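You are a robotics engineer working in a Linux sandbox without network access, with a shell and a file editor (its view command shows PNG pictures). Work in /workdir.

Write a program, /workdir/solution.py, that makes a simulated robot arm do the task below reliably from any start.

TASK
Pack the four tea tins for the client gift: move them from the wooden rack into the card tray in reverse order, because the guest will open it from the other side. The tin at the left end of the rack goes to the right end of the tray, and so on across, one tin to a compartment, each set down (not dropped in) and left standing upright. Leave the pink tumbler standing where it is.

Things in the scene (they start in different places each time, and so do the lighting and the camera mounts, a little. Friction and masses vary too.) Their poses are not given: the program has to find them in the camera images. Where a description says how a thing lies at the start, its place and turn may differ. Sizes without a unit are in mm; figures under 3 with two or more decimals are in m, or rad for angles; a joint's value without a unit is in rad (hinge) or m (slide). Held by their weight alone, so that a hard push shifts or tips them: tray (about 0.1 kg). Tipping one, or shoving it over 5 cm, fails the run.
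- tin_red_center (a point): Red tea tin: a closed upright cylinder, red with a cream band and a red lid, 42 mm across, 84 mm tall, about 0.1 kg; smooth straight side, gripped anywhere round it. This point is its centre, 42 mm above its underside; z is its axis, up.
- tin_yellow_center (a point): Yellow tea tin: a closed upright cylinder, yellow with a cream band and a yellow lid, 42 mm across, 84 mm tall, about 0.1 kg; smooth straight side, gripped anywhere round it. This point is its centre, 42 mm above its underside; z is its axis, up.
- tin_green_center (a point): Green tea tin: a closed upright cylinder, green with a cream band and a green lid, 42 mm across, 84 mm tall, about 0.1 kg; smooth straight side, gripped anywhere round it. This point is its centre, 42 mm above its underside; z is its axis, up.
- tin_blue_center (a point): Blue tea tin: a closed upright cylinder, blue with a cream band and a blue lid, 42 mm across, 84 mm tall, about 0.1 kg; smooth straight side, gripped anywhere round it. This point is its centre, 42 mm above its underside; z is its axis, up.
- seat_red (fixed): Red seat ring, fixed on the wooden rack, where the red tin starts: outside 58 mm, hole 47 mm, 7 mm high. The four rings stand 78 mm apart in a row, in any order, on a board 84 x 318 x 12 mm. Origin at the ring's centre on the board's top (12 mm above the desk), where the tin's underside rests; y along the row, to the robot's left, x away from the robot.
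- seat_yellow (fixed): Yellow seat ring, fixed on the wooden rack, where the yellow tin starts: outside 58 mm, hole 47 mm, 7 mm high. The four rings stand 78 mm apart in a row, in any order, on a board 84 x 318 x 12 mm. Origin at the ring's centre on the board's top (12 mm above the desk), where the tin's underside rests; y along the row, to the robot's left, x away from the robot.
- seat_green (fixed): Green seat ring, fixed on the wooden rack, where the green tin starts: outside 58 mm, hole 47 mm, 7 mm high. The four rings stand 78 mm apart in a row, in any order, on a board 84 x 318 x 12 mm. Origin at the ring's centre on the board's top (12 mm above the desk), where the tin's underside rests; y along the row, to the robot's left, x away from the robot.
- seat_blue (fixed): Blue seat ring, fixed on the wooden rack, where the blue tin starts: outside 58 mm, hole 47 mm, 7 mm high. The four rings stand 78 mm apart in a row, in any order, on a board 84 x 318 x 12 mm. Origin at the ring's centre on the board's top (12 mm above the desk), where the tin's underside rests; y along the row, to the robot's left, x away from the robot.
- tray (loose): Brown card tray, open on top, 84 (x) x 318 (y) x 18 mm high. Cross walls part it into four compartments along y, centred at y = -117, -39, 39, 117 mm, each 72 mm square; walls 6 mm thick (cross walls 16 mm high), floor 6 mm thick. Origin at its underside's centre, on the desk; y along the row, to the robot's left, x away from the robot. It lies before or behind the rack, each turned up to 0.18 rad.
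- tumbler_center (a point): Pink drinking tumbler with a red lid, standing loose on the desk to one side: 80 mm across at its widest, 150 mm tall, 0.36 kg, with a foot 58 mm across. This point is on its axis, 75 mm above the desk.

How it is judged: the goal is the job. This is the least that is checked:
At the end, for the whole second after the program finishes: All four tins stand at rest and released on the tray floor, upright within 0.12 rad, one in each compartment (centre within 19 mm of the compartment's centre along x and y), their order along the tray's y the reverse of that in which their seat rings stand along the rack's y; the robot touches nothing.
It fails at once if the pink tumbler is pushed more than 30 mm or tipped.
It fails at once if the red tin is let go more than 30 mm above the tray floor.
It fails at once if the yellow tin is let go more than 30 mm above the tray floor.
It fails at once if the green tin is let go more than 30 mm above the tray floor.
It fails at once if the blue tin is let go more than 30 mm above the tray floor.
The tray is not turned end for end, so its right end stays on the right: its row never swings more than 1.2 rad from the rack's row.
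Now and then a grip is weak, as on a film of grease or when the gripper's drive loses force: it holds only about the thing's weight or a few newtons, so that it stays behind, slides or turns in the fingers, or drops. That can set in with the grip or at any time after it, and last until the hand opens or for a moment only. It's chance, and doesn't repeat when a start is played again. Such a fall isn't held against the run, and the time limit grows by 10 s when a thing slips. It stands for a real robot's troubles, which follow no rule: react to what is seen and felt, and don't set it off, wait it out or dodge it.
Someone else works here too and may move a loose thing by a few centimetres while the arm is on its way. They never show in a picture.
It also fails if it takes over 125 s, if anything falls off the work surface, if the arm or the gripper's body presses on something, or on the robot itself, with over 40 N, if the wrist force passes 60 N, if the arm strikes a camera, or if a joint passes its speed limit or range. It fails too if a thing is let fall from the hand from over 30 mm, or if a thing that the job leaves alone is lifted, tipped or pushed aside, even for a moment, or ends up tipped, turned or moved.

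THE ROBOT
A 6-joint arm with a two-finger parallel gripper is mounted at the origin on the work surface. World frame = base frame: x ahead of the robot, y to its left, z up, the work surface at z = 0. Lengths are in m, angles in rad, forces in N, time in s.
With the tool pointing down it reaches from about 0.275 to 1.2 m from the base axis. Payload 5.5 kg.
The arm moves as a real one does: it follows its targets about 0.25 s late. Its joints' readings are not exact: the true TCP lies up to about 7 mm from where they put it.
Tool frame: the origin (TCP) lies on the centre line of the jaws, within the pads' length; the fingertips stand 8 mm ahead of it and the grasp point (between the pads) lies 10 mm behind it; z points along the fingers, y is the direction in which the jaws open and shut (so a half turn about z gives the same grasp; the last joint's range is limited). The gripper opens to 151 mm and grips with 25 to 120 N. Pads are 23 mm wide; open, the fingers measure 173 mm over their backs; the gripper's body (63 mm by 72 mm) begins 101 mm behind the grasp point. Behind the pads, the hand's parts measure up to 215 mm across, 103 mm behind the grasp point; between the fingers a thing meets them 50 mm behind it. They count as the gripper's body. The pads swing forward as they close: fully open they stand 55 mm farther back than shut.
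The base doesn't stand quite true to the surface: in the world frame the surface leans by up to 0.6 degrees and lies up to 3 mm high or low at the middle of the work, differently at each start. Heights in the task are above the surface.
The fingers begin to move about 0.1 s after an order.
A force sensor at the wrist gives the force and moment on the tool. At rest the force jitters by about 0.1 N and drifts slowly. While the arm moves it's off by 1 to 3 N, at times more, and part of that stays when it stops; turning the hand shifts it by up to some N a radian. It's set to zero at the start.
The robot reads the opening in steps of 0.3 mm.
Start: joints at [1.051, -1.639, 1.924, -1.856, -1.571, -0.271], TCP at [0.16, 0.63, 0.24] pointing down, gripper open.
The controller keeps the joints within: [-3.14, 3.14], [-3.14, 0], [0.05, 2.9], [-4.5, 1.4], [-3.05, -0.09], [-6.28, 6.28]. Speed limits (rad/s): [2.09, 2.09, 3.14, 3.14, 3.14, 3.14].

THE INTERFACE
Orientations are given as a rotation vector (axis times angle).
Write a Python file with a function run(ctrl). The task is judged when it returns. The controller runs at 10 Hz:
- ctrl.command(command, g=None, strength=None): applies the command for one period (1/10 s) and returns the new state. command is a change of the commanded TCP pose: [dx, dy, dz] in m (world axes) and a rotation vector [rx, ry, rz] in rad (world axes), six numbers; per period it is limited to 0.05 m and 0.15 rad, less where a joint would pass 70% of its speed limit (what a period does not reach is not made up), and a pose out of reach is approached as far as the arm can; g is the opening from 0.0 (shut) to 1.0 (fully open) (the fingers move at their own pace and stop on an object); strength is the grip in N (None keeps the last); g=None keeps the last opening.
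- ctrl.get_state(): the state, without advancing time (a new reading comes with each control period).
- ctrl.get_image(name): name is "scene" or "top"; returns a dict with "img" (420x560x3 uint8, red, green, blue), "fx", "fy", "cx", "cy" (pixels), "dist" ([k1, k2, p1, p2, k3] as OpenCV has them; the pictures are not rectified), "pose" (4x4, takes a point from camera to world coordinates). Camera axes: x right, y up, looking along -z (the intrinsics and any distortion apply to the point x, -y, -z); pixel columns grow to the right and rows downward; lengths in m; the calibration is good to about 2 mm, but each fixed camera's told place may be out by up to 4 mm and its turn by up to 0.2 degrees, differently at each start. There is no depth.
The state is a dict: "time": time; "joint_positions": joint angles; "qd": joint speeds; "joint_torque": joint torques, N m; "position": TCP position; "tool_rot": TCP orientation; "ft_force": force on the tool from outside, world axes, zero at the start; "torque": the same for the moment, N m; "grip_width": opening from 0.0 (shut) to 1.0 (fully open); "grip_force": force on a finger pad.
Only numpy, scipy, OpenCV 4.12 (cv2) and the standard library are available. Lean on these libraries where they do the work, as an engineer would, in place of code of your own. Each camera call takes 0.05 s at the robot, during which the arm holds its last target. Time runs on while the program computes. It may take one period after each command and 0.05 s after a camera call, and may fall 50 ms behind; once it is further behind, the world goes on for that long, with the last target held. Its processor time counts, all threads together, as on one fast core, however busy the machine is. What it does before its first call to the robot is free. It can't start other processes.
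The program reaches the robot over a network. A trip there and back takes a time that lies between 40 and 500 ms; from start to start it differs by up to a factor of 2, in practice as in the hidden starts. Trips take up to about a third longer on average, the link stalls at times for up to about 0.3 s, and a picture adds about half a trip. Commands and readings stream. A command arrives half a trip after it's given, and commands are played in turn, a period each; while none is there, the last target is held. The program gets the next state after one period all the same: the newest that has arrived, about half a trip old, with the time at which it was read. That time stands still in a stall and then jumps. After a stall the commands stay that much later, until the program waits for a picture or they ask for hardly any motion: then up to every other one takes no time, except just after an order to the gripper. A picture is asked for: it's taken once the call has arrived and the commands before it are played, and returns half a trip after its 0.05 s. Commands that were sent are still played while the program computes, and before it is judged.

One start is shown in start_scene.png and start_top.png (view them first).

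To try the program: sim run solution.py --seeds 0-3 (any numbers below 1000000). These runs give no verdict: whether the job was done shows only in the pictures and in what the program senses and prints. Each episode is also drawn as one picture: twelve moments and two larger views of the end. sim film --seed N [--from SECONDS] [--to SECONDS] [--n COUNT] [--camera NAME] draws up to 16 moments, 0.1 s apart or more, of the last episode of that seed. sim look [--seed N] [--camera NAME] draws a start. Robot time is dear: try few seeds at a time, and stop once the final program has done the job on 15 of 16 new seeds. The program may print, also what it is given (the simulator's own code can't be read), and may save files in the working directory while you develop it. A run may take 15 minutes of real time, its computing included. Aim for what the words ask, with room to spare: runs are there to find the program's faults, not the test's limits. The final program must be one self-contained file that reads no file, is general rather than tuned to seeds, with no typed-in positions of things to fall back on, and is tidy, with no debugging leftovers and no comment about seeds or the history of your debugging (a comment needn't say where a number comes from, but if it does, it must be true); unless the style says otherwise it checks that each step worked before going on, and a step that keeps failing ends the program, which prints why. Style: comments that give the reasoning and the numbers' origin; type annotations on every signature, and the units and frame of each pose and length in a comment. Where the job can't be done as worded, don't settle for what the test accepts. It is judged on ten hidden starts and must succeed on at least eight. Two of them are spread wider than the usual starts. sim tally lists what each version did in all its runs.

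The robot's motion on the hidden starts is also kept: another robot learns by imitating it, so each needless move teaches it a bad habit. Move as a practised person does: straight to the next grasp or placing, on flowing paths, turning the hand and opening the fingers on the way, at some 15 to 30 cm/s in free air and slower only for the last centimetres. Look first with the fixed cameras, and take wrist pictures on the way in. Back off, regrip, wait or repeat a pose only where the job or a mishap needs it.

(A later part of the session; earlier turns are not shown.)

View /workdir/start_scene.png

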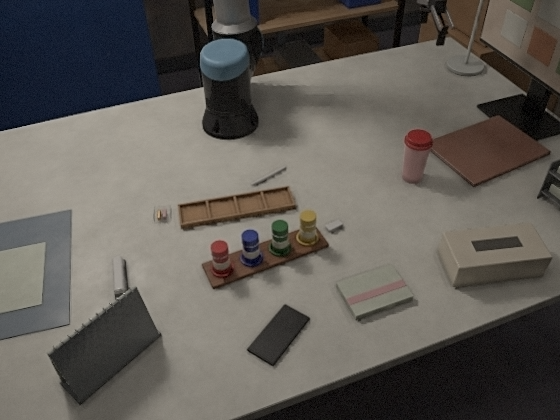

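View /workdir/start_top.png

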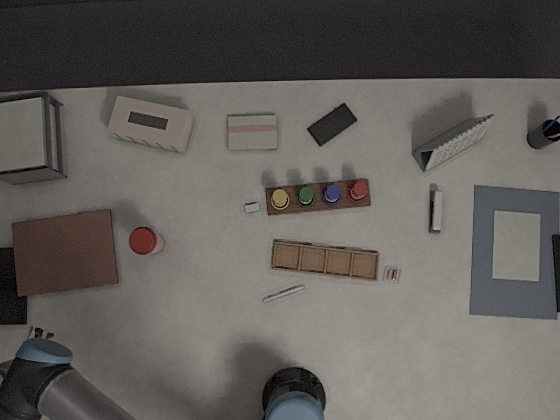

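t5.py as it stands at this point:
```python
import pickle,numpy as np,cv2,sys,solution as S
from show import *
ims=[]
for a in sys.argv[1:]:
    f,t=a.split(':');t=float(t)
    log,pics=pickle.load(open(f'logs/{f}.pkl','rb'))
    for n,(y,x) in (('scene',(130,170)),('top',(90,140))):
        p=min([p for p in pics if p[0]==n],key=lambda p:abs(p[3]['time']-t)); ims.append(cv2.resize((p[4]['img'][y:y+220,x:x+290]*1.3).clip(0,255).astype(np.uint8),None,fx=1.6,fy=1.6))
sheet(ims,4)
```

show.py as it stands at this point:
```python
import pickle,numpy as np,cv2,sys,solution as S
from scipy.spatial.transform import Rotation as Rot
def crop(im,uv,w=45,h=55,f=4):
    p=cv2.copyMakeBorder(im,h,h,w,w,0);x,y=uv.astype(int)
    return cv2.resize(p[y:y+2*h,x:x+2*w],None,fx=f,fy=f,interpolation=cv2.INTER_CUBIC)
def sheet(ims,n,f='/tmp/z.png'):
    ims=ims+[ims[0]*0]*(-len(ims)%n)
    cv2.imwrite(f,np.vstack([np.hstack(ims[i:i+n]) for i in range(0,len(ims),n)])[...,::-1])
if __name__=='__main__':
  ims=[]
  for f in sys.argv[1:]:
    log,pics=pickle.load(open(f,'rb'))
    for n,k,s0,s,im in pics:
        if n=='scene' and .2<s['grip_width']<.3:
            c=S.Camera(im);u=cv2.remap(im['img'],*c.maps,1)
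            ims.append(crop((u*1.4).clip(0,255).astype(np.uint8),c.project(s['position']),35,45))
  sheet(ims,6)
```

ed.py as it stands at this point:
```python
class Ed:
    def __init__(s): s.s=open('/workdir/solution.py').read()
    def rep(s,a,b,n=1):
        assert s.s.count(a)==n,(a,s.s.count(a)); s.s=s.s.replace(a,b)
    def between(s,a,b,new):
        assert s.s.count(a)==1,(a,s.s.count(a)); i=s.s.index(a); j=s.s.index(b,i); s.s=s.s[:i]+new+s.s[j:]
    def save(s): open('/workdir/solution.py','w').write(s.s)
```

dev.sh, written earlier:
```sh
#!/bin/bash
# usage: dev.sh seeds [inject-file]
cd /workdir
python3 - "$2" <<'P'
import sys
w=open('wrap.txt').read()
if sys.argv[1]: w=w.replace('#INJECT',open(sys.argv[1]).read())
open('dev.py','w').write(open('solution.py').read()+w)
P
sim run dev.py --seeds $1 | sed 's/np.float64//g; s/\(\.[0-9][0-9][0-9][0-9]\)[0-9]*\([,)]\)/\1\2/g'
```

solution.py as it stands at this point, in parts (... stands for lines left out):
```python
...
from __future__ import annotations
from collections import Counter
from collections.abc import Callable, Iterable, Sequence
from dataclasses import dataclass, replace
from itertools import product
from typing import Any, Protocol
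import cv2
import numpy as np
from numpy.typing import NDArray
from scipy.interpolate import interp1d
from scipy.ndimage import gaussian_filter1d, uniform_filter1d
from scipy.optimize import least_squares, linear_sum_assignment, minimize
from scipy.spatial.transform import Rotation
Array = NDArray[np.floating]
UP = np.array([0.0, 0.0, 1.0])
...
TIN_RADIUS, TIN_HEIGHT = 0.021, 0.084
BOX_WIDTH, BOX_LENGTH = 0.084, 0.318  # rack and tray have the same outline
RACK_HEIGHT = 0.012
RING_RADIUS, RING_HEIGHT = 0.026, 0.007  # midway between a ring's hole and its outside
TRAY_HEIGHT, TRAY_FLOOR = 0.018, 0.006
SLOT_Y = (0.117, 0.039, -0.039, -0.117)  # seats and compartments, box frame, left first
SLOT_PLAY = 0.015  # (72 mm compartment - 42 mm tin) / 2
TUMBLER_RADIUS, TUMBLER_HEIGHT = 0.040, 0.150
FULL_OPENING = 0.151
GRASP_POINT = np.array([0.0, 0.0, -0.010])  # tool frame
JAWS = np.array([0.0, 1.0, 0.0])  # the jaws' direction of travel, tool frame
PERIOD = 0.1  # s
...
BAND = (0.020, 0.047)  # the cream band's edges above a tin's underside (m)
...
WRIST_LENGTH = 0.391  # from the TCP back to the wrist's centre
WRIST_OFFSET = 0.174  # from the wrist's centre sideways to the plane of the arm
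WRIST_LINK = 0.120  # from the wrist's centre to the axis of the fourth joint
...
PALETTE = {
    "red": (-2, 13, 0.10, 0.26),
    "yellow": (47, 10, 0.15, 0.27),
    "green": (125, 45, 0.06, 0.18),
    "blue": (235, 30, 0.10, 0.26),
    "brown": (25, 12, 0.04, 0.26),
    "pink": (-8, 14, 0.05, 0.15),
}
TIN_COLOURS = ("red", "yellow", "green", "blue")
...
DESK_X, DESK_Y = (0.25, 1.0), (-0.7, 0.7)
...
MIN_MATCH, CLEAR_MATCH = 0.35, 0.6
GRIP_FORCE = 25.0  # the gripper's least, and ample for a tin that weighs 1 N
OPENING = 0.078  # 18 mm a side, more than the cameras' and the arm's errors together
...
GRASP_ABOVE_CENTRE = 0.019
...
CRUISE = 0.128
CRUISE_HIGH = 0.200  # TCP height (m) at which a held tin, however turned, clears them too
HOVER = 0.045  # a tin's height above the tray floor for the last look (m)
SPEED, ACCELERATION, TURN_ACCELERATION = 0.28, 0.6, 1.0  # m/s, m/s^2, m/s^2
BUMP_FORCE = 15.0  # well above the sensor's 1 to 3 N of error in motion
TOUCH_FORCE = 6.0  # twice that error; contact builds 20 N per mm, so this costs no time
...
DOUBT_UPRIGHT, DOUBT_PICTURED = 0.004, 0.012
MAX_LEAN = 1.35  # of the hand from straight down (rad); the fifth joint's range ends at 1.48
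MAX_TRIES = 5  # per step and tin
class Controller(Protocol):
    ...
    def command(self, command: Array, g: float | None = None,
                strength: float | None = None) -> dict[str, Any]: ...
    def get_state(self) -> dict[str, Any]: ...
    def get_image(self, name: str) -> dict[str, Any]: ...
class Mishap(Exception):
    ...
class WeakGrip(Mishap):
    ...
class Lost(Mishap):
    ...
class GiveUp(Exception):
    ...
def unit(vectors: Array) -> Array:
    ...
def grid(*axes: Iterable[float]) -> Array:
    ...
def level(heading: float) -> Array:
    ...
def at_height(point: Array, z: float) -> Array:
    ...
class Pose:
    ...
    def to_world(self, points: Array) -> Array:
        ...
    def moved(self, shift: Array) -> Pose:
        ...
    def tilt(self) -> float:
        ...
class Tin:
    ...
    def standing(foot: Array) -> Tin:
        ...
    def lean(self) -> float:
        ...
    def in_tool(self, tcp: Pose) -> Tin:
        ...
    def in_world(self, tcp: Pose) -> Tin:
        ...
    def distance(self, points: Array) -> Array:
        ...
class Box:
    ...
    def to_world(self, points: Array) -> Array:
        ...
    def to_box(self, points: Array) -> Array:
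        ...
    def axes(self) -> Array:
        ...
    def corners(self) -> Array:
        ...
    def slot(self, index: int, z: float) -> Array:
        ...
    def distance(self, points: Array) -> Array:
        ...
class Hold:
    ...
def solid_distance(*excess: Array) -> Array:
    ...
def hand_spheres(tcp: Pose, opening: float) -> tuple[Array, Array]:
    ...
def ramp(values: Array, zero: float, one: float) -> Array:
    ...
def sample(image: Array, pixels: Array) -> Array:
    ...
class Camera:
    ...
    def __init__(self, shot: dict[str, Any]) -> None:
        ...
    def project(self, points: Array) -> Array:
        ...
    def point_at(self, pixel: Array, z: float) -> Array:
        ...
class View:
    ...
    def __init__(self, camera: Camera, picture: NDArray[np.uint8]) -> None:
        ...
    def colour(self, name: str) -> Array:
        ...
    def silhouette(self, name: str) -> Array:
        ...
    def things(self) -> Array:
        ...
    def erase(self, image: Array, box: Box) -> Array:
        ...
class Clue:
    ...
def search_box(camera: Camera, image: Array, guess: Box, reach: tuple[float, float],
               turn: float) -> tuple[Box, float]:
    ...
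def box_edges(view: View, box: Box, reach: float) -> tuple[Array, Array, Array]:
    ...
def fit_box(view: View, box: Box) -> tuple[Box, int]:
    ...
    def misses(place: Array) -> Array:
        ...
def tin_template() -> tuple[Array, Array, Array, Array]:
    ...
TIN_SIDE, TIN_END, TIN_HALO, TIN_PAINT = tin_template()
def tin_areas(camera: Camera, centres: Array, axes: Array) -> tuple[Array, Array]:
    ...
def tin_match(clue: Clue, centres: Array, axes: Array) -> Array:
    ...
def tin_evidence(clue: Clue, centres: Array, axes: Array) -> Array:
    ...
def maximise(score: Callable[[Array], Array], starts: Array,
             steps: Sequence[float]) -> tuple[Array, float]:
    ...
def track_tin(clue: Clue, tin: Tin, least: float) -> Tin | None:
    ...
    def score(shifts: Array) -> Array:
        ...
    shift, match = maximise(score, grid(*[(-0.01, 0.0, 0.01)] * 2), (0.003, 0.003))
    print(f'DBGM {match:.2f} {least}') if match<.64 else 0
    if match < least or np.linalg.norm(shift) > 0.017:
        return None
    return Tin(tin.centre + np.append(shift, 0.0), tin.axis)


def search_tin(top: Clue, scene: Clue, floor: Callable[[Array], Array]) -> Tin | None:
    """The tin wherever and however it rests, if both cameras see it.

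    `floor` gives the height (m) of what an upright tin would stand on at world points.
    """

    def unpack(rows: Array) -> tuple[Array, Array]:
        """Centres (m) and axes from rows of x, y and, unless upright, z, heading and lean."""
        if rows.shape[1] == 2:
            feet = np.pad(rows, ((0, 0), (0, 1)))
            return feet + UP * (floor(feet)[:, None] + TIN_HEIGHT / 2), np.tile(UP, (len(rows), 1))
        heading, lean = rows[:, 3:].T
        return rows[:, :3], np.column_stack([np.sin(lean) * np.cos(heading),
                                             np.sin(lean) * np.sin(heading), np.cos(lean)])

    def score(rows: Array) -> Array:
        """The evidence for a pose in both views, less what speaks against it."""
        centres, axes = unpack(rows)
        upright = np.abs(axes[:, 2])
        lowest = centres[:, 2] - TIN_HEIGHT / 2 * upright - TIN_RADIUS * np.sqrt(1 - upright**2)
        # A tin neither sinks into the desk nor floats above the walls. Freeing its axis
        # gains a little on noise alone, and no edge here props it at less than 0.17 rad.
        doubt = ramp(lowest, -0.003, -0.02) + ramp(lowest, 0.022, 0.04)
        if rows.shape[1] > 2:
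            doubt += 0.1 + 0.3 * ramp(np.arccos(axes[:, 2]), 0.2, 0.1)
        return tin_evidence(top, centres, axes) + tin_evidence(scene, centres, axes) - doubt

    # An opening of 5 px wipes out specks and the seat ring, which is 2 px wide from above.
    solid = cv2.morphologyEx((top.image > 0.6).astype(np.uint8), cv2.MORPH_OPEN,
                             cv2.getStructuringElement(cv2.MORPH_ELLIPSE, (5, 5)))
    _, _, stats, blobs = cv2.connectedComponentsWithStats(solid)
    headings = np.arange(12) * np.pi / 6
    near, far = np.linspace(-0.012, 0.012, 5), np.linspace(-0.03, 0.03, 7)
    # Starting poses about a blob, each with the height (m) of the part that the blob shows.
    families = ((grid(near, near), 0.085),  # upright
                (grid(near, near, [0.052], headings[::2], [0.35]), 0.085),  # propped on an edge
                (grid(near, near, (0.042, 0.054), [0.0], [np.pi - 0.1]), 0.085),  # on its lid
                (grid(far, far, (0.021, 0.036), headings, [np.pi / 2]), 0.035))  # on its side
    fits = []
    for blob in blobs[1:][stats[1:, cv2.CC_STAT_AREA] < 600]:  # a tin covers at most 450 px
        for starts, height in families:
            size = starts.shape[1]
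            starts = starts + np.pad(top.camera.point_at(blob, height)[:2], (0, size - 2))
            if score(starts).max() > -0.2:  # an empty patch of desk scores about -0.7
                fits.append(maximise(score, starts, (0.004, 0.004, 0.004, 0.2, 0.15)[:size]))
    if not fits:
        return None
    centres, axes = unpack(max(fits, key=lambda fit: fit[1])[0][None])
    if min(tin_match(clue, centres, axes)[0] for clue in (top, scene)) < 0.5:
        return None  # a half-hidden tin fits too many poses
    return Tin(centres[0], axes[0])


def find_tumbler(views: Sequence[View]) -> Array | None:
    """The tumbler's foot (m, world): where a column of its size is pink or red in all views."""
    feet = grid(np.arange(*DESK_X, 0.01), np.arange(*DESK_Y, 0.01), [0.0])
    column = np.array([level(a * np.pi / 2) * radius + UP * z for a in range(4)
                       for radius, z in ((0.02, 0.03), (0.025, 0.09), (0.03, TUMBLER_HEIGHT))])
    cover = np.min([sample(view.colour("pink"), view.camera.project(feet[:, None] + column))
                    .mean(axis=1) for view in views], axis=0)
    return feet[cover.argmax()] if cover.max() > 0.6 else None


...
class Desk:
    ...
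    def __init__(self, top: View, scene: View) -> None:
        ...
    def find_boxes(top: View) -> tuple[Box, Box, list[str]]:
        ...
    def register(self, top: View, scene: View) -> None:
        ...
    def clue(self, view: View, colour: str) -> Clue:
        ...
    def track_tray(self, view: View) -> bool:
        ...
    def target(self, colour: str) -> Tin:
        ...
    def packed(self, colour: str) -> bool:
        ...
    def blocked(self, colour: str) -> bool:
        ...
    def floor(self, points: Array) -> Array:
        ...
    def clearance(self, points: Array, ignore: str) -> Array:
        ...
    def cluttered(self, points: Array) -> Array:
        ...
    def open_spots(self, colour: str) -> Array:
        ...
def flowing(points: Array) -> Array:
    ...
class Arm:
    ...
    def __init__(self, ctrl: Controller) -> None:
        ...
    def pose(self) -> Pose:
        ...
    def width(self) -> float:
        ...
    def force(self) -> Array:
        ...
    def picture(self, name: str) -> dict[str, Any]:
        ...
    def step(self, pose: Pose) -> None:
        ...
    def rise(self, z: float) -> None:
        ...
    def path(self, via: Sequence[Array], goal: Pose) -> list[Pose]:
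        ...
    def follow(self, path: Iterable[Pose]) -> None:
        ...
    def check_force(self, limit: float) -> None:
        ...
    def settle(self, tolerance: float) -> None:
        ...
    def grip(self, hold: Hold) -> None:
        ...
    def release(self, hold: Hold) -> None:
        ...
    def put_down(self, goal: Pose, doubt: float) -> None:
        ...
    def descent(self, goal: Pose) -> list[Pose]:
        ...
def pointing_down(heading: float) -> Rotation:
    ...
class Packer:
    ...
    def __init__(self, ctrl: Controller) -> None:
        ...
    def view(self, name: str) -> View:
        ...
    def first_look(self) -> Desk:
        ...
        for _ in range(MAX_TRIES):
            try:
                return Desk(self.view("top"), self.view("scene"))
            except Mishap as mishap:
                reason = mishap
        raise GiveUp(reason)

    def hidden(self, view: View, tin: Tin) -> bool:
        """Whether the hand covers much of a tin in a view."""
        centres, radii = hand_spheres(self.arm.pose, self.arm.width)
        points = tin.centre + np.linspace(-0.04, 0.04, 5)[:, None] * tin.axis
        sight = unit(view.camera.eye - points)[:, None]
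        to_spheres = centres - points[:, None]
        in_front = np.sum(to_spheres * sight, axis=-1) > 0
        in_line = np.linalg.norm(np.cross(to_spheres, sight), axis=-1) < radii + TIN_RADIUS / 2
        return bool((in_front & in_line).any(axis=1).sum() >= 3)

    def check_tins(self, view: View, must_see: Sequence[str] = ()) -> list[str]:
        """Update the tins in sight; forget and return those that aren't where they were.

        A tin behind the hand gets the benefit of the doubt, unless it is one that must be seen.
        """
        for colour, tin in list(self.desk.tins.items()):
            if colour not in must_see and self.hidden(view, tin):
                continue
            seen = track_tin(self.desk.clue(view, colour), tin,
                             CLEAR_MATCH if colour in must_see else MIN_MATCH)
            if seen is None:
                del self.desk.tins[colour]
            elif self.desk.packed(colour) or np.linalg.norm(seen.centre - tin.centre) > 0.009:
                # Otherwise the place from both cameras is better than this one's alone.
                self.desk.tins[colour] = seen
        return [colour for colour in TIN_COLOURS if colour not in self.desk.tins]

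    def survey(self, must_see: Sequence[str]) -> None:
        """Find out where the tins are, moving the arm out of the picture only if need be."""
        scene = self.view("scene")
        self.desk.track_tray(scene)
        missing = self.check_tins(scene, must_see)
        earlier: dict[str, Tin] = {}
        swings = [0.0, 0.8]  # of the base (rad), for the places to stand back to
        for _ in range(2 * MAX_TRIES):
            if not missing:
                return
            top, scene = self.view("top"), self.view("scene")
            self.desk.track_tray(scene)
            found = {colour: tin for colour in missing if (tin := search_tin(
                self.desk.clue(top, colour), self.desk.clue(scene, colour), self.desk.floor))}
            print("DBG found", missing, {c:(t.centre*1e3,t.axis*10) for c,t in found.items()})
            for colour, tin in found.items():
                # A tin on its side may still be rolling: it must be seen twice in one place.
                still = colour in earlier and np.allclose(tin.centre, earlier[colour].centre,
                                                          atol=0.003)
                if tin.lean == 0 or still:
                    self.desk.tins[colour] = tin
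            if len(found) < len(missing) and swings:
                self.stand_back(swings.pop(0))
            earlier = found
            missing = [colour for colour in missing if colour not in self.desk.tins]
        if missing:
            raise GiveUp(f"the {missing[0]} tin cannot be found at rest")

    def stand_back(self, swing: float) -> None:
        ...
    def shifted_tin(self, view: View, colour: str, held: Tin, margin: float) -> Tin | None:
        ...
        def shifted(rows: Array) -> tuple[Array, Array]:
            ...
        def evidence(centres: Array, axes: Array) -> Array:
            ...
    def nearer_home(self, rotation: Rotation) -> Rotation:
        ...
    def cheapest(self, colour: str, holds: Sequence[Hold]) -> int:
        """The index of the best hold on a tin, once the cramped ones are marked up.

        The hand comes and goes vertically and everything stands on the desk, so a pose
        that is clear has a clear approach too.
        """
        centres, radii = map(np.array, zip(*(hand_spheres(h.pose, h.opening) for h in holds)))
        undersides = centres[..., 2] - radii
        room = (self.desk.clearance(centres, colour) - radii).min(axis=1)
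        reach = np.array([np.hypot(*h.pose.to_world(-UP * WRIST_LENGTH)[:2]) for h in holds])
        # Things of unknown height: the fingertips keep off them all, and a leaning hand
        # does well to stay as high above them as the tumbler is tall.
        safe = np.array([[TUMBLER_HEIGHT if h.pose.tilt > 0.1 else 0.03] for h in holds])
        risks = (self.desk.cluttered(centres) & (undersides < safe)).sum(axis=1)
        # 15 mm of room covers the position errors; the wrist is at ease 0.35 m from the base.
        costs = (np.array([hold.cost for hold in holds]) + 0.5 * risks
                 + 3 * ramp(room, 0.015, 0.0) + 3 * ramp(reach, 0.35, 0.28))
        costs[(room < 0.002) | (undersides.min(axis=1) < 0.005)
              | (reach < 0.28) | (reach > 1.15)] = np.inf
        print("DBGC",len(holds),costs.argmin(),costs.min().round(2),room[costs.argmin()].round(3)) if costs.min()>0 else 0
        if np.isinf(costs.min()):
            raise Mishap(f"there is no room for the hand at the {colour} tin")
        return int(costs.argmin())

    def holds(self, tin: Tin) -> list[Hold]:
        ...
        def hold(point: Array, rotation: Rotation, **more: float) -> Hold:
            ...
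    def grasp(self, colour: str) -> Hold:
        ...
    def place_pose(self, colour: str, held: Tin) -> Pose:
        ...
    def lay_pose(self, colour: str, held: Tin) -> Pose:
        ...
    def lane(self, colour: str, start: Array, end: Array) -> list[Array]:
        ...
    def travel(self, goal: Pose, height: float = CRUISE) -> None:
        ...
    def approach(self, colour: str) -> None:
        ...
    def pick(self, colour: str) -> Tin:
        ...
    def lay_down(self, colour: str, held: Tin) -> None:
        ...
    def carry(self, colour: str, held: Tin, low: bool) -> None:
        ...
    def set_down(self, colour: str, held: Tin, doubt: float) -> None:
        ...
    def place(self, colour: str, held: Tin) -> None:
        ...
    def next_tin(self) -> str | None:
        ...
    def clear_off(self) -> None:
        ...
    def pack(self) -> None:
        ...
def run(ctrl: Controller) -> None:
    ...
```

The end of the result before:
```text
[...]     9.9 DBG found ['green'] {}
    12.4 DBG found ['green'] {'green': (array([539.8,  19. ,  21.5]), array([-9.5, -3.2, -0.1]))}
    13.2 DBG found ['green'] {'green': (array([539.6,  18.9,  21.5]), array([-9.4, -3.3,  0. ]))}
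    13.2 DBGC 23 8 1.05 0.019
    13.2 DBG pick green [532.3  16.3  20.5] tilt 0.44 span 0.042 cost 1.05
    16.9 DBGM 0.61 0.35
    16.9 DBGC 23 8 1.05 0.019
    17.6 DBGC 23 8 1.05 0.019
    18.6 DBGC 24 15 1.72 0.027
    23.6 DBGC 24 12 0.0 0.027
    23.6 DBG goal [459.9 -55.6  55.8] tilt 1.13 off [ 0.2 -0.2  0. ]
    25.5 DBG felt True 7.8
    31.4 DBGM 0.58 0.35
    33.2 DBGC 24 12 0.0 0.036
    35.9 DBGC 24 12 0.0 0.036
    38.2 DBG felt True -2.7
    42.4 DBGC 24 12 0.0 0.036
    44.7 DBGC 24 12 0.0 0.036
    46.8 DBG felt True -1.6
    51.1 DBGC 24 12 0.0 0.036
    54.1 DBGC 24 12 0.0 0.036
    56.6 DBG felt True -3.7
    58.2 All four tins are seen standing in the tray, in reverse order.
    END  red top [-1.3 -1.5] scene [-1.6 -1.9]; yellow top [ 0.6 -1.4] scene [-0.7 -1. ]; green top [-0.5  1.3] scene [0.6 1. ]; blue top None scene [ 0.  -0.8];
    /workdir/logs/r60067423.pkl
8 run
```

```bash
cd /workdir; python3 t5.py r59168129:27 r59698722:24 r59759083:25 r59773982:10; cp /tmp/z.png /tmp/y.png; cat > t13.py <<'E'
import pickle,numpy as np,cv2,sys,solution as S
from show import *
np.set_printoptions(precision=2,suppress=True,linewidth=220)
ims=[]
for a in sys.argv[1:]:
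    f,c=a.split(':')
    log,pics=pickle.load(open(f'logs/{f}.pkl','rb'))
    V=[S.View(S.Camera(pics[j][4]),pics[j][4]['img']) for j in (0,1)];D=S.Desk(*V)
    W=[S.View(v.camera,p[4]['img']) for v,p in zip(V,pics[-3:-1])];C=[D.clue(w,c) for w in W]
    mx=S.maximise;L=[]
    def m(*a):
        r=mx(*a);L.append(r);return r
    S.maximise=m;t=S.search_tin(*C,D.floor);S.maximise=mx
    print(f,t,sorted(L,key=lambda r:-r[1])[:3])
    ims+=[(np.dstack([k.image]*3)*255).astype(np.uint8) for k in C]
sheet(ims,4)
E
python3 t13.py r59168129:blue r59698722:green r59759083:red
```

View /tmp/y.png

```text
r59168129 None [(array([ 0.53, -0.04,  0.02,  0.67,  1.4 ]), np.float64(0.3370621617183559)), (array([ 0.53, -0.04,  0.02,  0.68,  1.41]), np.float64(0.33661185299546303)), (array([ 0.55, -0.03]), np.float64(-0.03653742453712705))]
r59698722 None [(array([0.5 , 0.2 , 0.02, 0.8 , 1.52]), np.float64(0.403967161160217)), (array([0.5 , 0.2 , 0.02, 0.8 , 1.52]), np.float64(0.4036010287372175)), (array([0.52, 0.21]), np.float64(-0.09850824225870458))]
r59759083 None [(array([0.57, 0.18, 0.02, 0.5 , 1.52]), np.float64(0.46684614533915403)), (array([0.57, 0.18, 0.02, 0.52, 1.5 ]), np.float64(0.4618534366195206)), (array([0.57, 0.19, 0.04, 5.68, 0.85]), np.float64(0.04982167880189506))]
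```

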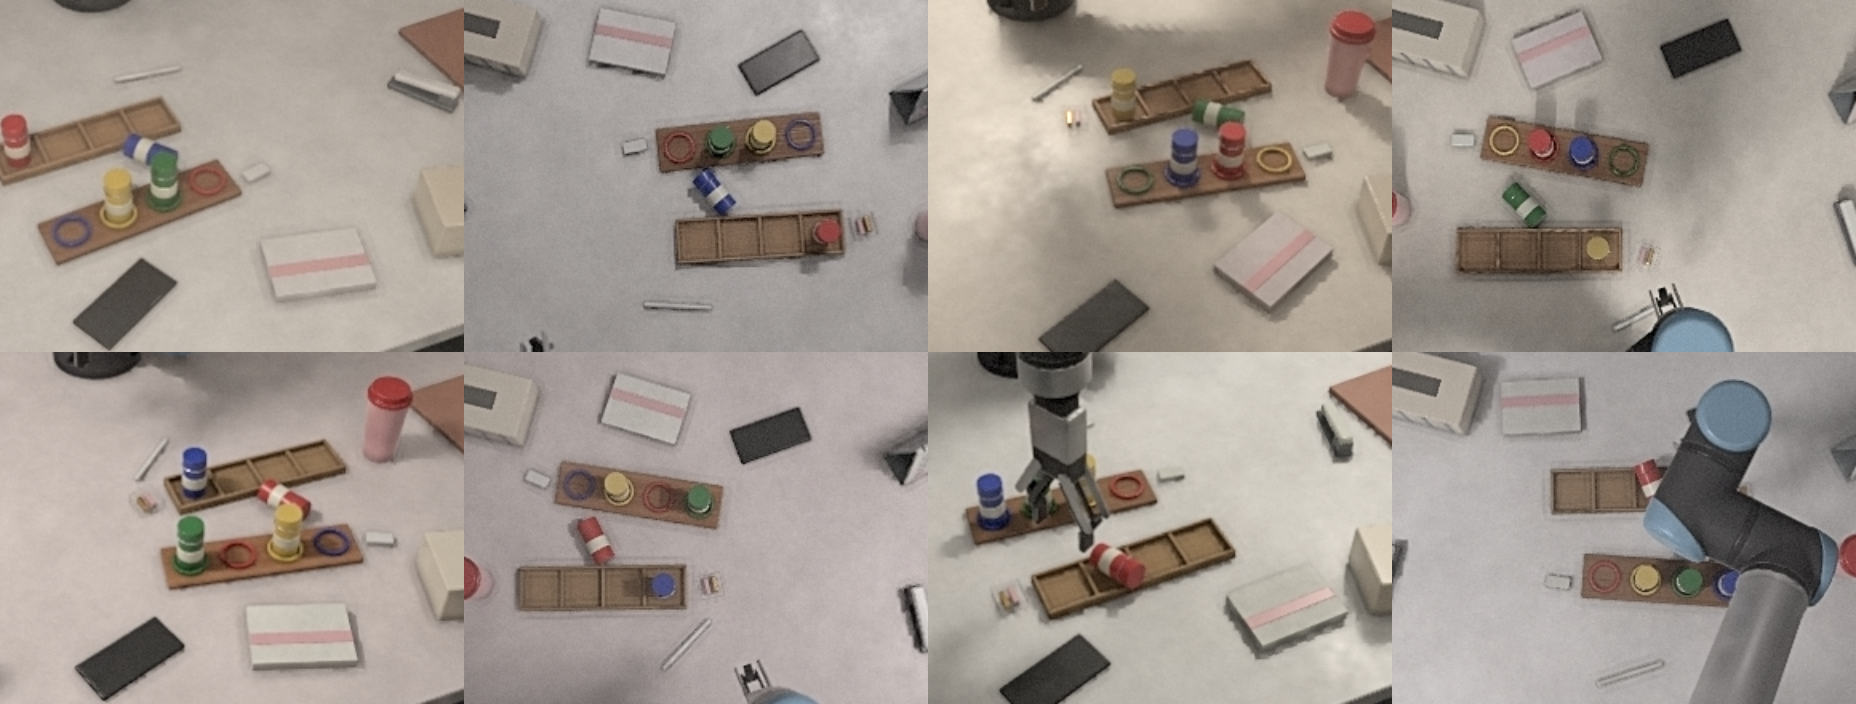

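```bash
cd /workdir; python3 - <<'E'
from ed import Ed
e=Ed()
e.rep('''def search_tin(top: Clue, scene: Clue, floor: Callable[[Array], Array]) -> Tin | None:
    """The tin wherever and however it rests, if both cameras see it.

    `floor` gives''','''def search_tin(top: Clue, scene: Clue, floor: Callable[[Array], Array],
               least: float) -> Tin | None:
    """The tin wherever and however it rests, if it shows clearly from above and matches
    at least as well as given from the side. (A half-hidden tin fits too many poses.)

    `floor` gives''')
e.between('''    if min(tin_match(clue, centres, axes)[0]''','''

def find_tumbler''','''    if tin_match(top, centres, axes) < CLEAR_MATCH or tin_match(scene, centres, axes) < least:
        return None
    return Tin(centres[0] - UP * min(lowest(centres, axes)[0], 0.0), axes[0])
''')
e.rep('''    def score(rows: Array) -> Array:
        """The evidence for a pose''','''    def lowest(centres: Array, axes: Array) -> Array:
        """The height (m) of each tin's lowest point."""
        upright = np.abs(axes[:, 2])
        return centres[:, 2] - TIN_HEIGHT / 2 * upright - TIN_RADIUS * np.sqrt(1 - upright**2)

    def score(rows: Array) -> Array:
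        """The evidence for a pose''')
e.between('''        upright = np.abs(axes[:, 2])
        lowest = centres''','''        # A tin neither''','''        low = lowest(centres, axes)
''')
e.rep("ramp(lowest, -0.003, -0.02) + ramp(lowest, 0.022, 0.04)","ramp(low, -0.003, -0.02) + ramp(low, 0.022, 0.04)")
e.between('    def hidden(','    def check_tins','''    def hidden(self, view: View, colour: str) -> bool:
        """Whether the hand or other tins cover a good part of a tin in a view."""
        along = np.linspace(-0.032, 0.032, 5)[:, None]
        spines = {name: tin.centre + along * tin.axis for name, tin in self.desk.tins.items()}
        points = spines.pop(colour)
        centres, radii = hand_spheres(self.arm.pose, self.arm.width)
        centres = np.vstack([centres, *spines.values()])
        radii = np.append(radii, [TIN_RADIUS] * (len(centres) - len(radii)))
        sight = unit(view.camera.eye - points)[:, None]
        to_spheres = centres - points[:, None]
        in_front = np.sum(to_spheres * sight, axis=-1) > 0
        in_line = np.linalg.norm(np.cross(to_spheres, sight), axis=-1) < radii + TIN_RADIUS / 2
        return bool((in_front & in_line).any(axis=1).sum() >= 2)

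''')
e.rep("self.hidden(view, tin)","self.hidden(view, colour)")
e.rep("A tin behind the hand gets","A hidden tin gets")
e.rep('''            found = {colour: tin for colour in missing if (tin := search_tin(
                self.desk.clue(top, colour), self.desk.clue(scene, colour), self.desk.floor))}
''','''            # With the hand away, only another tin can be in front, and a glimpse must do.
            least = CLEAR_MATCH if len(swings) == 2 else 0.1
            found = {colour: tin for colour in missing if (tin := search_tin(
                self.desk.clue(top, colour), self.desk.clue(scene, colour), self.desk.floor, least))}
''')
e.rep("if costs.min()>0 else 0","if costs.min()>0.01 else 0")
e.save()
E
sed -i 's/S.search_tin(\*C,D.floor)/S.search_tin(*C,D.floor,.1)/' t13.py t6.py; python3 t13.py r59168129:blue r59698722:green r59759083:red | cut -c1-150
cat > t14.py <<'E'
import pickle,numpy as np,glob,solution as S
S.print=lambda *a:None
class C:
    def __init__(s,pics): s.p=pics;s.i=0
    def get_state(s): return s.p[0][3]
    def get_image(s,n): s.i+=1; return s.p[s.i-1][4]
for f in sorted(glob.glob('logs/r52*.pkl')+glob.glob('logs/r49*.pkl')):
    log,pics=pickle.load(open(f,'rb'));P=S.Packer(C(pics));D=P.desk;o=[]
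    for p in pics[2:]:
        if p[0]=='scene' and p[3]['grip_width']>.4:
            P.arm.state=p[3];v=S.View(P.cameras['scene'],p[4]['img']);c=min(D.tins,key=lambda c:D.tins[c].distance(p[3]['position']));s=''
            for k,t in D.tins.items():
                m=S.maximise(lambda r:S.tin_match(D.clue(v,k) if 0 else cl,t.centre+np.pad(r,((0,0),(0,1))),np.tile(S.UP,(len(r),1))),S.grid(*[(-.01,0,.01)]*2),(.003,.003))[1] if (cl:=D.clue(v,k)) else 0
                s+=f"{'*' if k==c else ''}{m*100:.0f}{'h' if P.hidden(v,k) else ''} "
            o.append(s);D.tins[c]=D.target(c)
    print(' | '.join(o))
E
python3 t14.py
cat > inj_drop2.txt <<'E'
import random
_I=dict(n=0,grips=0,which=random.choice([1,2]),at=random.randint(15,20),done=False)
E
sed -n '3,$p' inj_drop.txt >> inj_drop2.txt; for s in 14 18-19; do ./dev.sh $s inj_drop2.txt | grep -vE 'DBG (grip|goal.*tilt 0.00|held|pick.*tilt 0.00.*0.042 cost 0.00)|drawn'; done
```

```text
r59168129 Tin(centre=array([ 0.53, -0.04,  0.03]), axis=array([0.77, 0.61, 0.17])) [(array([ 0.53, -0.04,  0.02,  0.67,  1.4 ]), np.float64(0.33706216
r59698722 Tin(centre=array([0.5 , 0.2 , 0.02]), axis=array([0.7 , 0.72, 0.05])) [(array([0.5 , 0.2 , 0.02, 0.8 , 1.52]), np.float64(0.403967161160217)
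r59759083 Tin(centre=array([0.57, 0.18, 0.02]), axis=array([0.88, 0.48, 0.05])) [(array([0.57, 0.18, 0.02, 0.5 , 1.52]), np.float64(0.4668461453391540
*78 83 83 70  | 71 83 *84 71  | 71 *83 80 70  | 71 79 80 *71  | 71 80 82 *67 
*80 84 70 79  | 78 83 69 *76  | 76 *83 71 34h  | 77 79 *71 32h  | 78 78 *75 73 
*67 74 80 74  | 64 *73 81 73  | 27h 26h *80 73  | 15h 72 69 *74  | 68 70 70 *64 
*82 78 72 82  | 75 *80 73 82  | 72 68 *73 82  | 73 69 70 *83  | 70 68 71 *64 
*76 82 66 82  | 41h 83 *67 82  | 67 *82 51h 82  | 4h 74 64 *82  | 68 70 65 *71 
*78 84 85 80  | 54h 83 84 *79  | 78 *83 84 6h  | 75 40h *83 75  | 77 78 *76 74 
*82 71 81 69  | 76 71 *80 68  | 75 *69 65 69  | 76 60 65 *67  | 73 64 65 *67 
*82 75 65 84  | 64 77 64 *83  | 63 *78 66 72  | 62 70 *66 69  | 62 70 *65 69 
*82 71 76 82  | 74 70 77 *75  | 74 66 *76 67  | 73 *72 67 67  | 72 *65 68 68 
*81 78 81 72  | 75 78 81 *70  | 76 *78 80 70  | 76 70 *78 17h  | 77 71 *78 75 
seed 14: ran (17.36 s, 1.09 s of it while the program computed)
  peaks (forces smoothed over 0.04 s; joint_speed as a share of its limit): {'wrist_N': 8.06, 'joint_speed': 0.33}
  printed:
    7.1 INJECT drop {'n': 17, 'grips': 1, 'which': 1, 'at': 17, 'done': False}
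    7.9 While moving the red tin, it fell from the fingers.
    9.2 DBG found ['red'] {'red': (array([519.2,  24.7,  21.8]), array([ 8.4,  5.5, -0.1]))}
    10.1 DBG found ['red'] {'red': (array([519.5,  24.5,  22.3]), array([8.4, 5.4, 0. ]))}
    10.1 DBGC 23 3 1.92 0.013
    10.1 DBG pick red [503.5  14.1  23.2] tilt 0.79 span 0.042 cost 0.48
    14.0 DBGC 23 3 2.02 0.012
    14.7 DBGC 23 3 2.02 0.012
    15.7 DBGC 24 0 inf 0.001
    15.7 While placing the red tin, there is no room for the hand at the red tin.
    15.7 DBGC 24 0 inf 0.001
    15.7 While placing the red tin, there is no room for the hand at the red tin.
    15.7 DBGC 24 0 inf 0.001
    15.7 While placing the red tin, there is no room for the hand at the red tin.
    15.7 DBGC 24 0 inf 0.001
    15.7 While placing the red tin, there is no room for the hand at the red tin.
    15.7 DBGC 24 0 inf 0.001
    15.7 While placing the red tin, there is no room for the hand at the red tin.
    15.7 Stopped: the red tin cannot be set down in its compartment.
    END  red top None scene [ 93.  264.1]; yellow top None scene [189.2 -62.4]; green top None scene [189.3  93.6]; blue top None scene [ 189.1 -218.4];
    /workdir/logs/r60702406.pkl
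1 run
seed 18: ran (51.5 s, 0.61 s of it while the program computed)
  peaks (forces smoothed over 0.04 s; joint_speed as a share of its limit): {'wrist_N': 22.27, 'joint_speed': 0.33}
  printed:
    6.2 INJECT drop {'n': 15, 'grips': 1, 'which': 1, 'at': 15, 'done': False}
    6.7 While moving the yellow tin, it fell from the fingers.
    7.2 DBG found ['yellow'] {}
    9.4 DBG found ['yellow'] {'yellow': (array([507.9, 215.8,  23.5]), array([-9.5, -3.1, -0.6]))}
    9.9 DBG found ['yellow'] {'yellow': (array([507.4, 215.6,  23.1]), array([-9.4, -3.4, -0.2]))}
    9.9 DBGC 23 10 1.29 0.022
    9.9 DBG pick yellow [511.4 217.1  22.1] tilt 0.44 span 0.042 cost 1.29
    13.6 DBGC 23 8 1.27 0.014
    14.3 DBGC 23 8 1.27 0.014
    15.2 DBGC 24 14 1.65 0.026
    20.1 DBG goal [422.5  53.2  55.7] tilt 1.14 off [-0. -0. -0.]
    22.1 DBG felt True 4.4
    32.4 DBG felt True -1.3
    40.7 DBG felt True -2.3
    48.6 DBG felt True -1.8
    49.9 All four tins are seen standing in the tray, in reverse order.
    END  red top [ 2.8 -0.4] scene [ 2.5 -0.1]; yellow top [1.9 4. ] scene [3.6 4.9]; green top None scene [10.5 -6.4]; blue top [ 4.1 -5.1] scene [ 3.  -2.1];
    /workdir/logs/r61244109.pkl
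seed 19: ran (52.79 s, 0.59 s of it while the program computed)
  peaks (forces smoothed over 0.04 s; joint_speed as a share of its limit): {'wrist_N': 19.6, 'joint_speed': 0.5}
  printed:
    6.8 INJECT drop {'n': 19, 'grips': 1, 'which': 1, 'at': 19, 'done': False}
    7.4 While moving the blue tin, it fell from the fingers.
    8.0 DBG found ['blue'] {}
    10.1 DBG found ['blue'] {'blue': (array([563.7, 144. ,  24.3]), array([9.5, 2.9, 0.8]))}
    10.7 DBG found ['blue'] {'blue': (array([563.6, 144.4,  24.6]), array([9.5, 2.9, 0.9]))}
    10.7 DBGC 23 14 1.8 0.022
    10.7 DBG pick blue [561.1 143.7  22.9] tilt 0.27 span 0.042 cost 1.80
    14.2 DBGC 23 14 1.8 0.023
    14.8 DBGC 23 14 1.8 0.023
    15.8 DBGC 24 8 1.76 0.016
    20.8 The blue tin has shifted in the fingers.
    20.8 DBGC 24 11 1.8 0.007
    20.8 DBG goal [475.5  43.8  37. ] tilt 1.30 off [ 0.2 -0.  -0. ]
    20.8 While placing the blue tin, it is no longer lined up with its compartment.
    20.8 DBGC 24 11 1.8 0.007
    21.9 DBGC 24 12 1.53 0.007
    21.9 DBG goal [475.   43.8  37. ] tilt 1.30 off [ 0.2 -0.  -0. ]
    23.6 DBG felt True 7.1
    33.7 DBG felt True 0.3
    42.2 DBG felt True -1.8
    49.9 DBG felt True -0.7
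    51.2 DBGM 0.62 0.6
    51.2 All four tins are seen standing in the tray, in reverse order.
    END  red top [-1.7 -8.9] scene [-5.2 -0.9]; yellow top [-2.1 -3.5] scene [-0.4 -3.2]; green top None scene [-3.7 -3.1]; blue top [-5.2  0.6] scene [-7.4  1.4];
    /workdir/logs/r61262313.pkl
2 run
```

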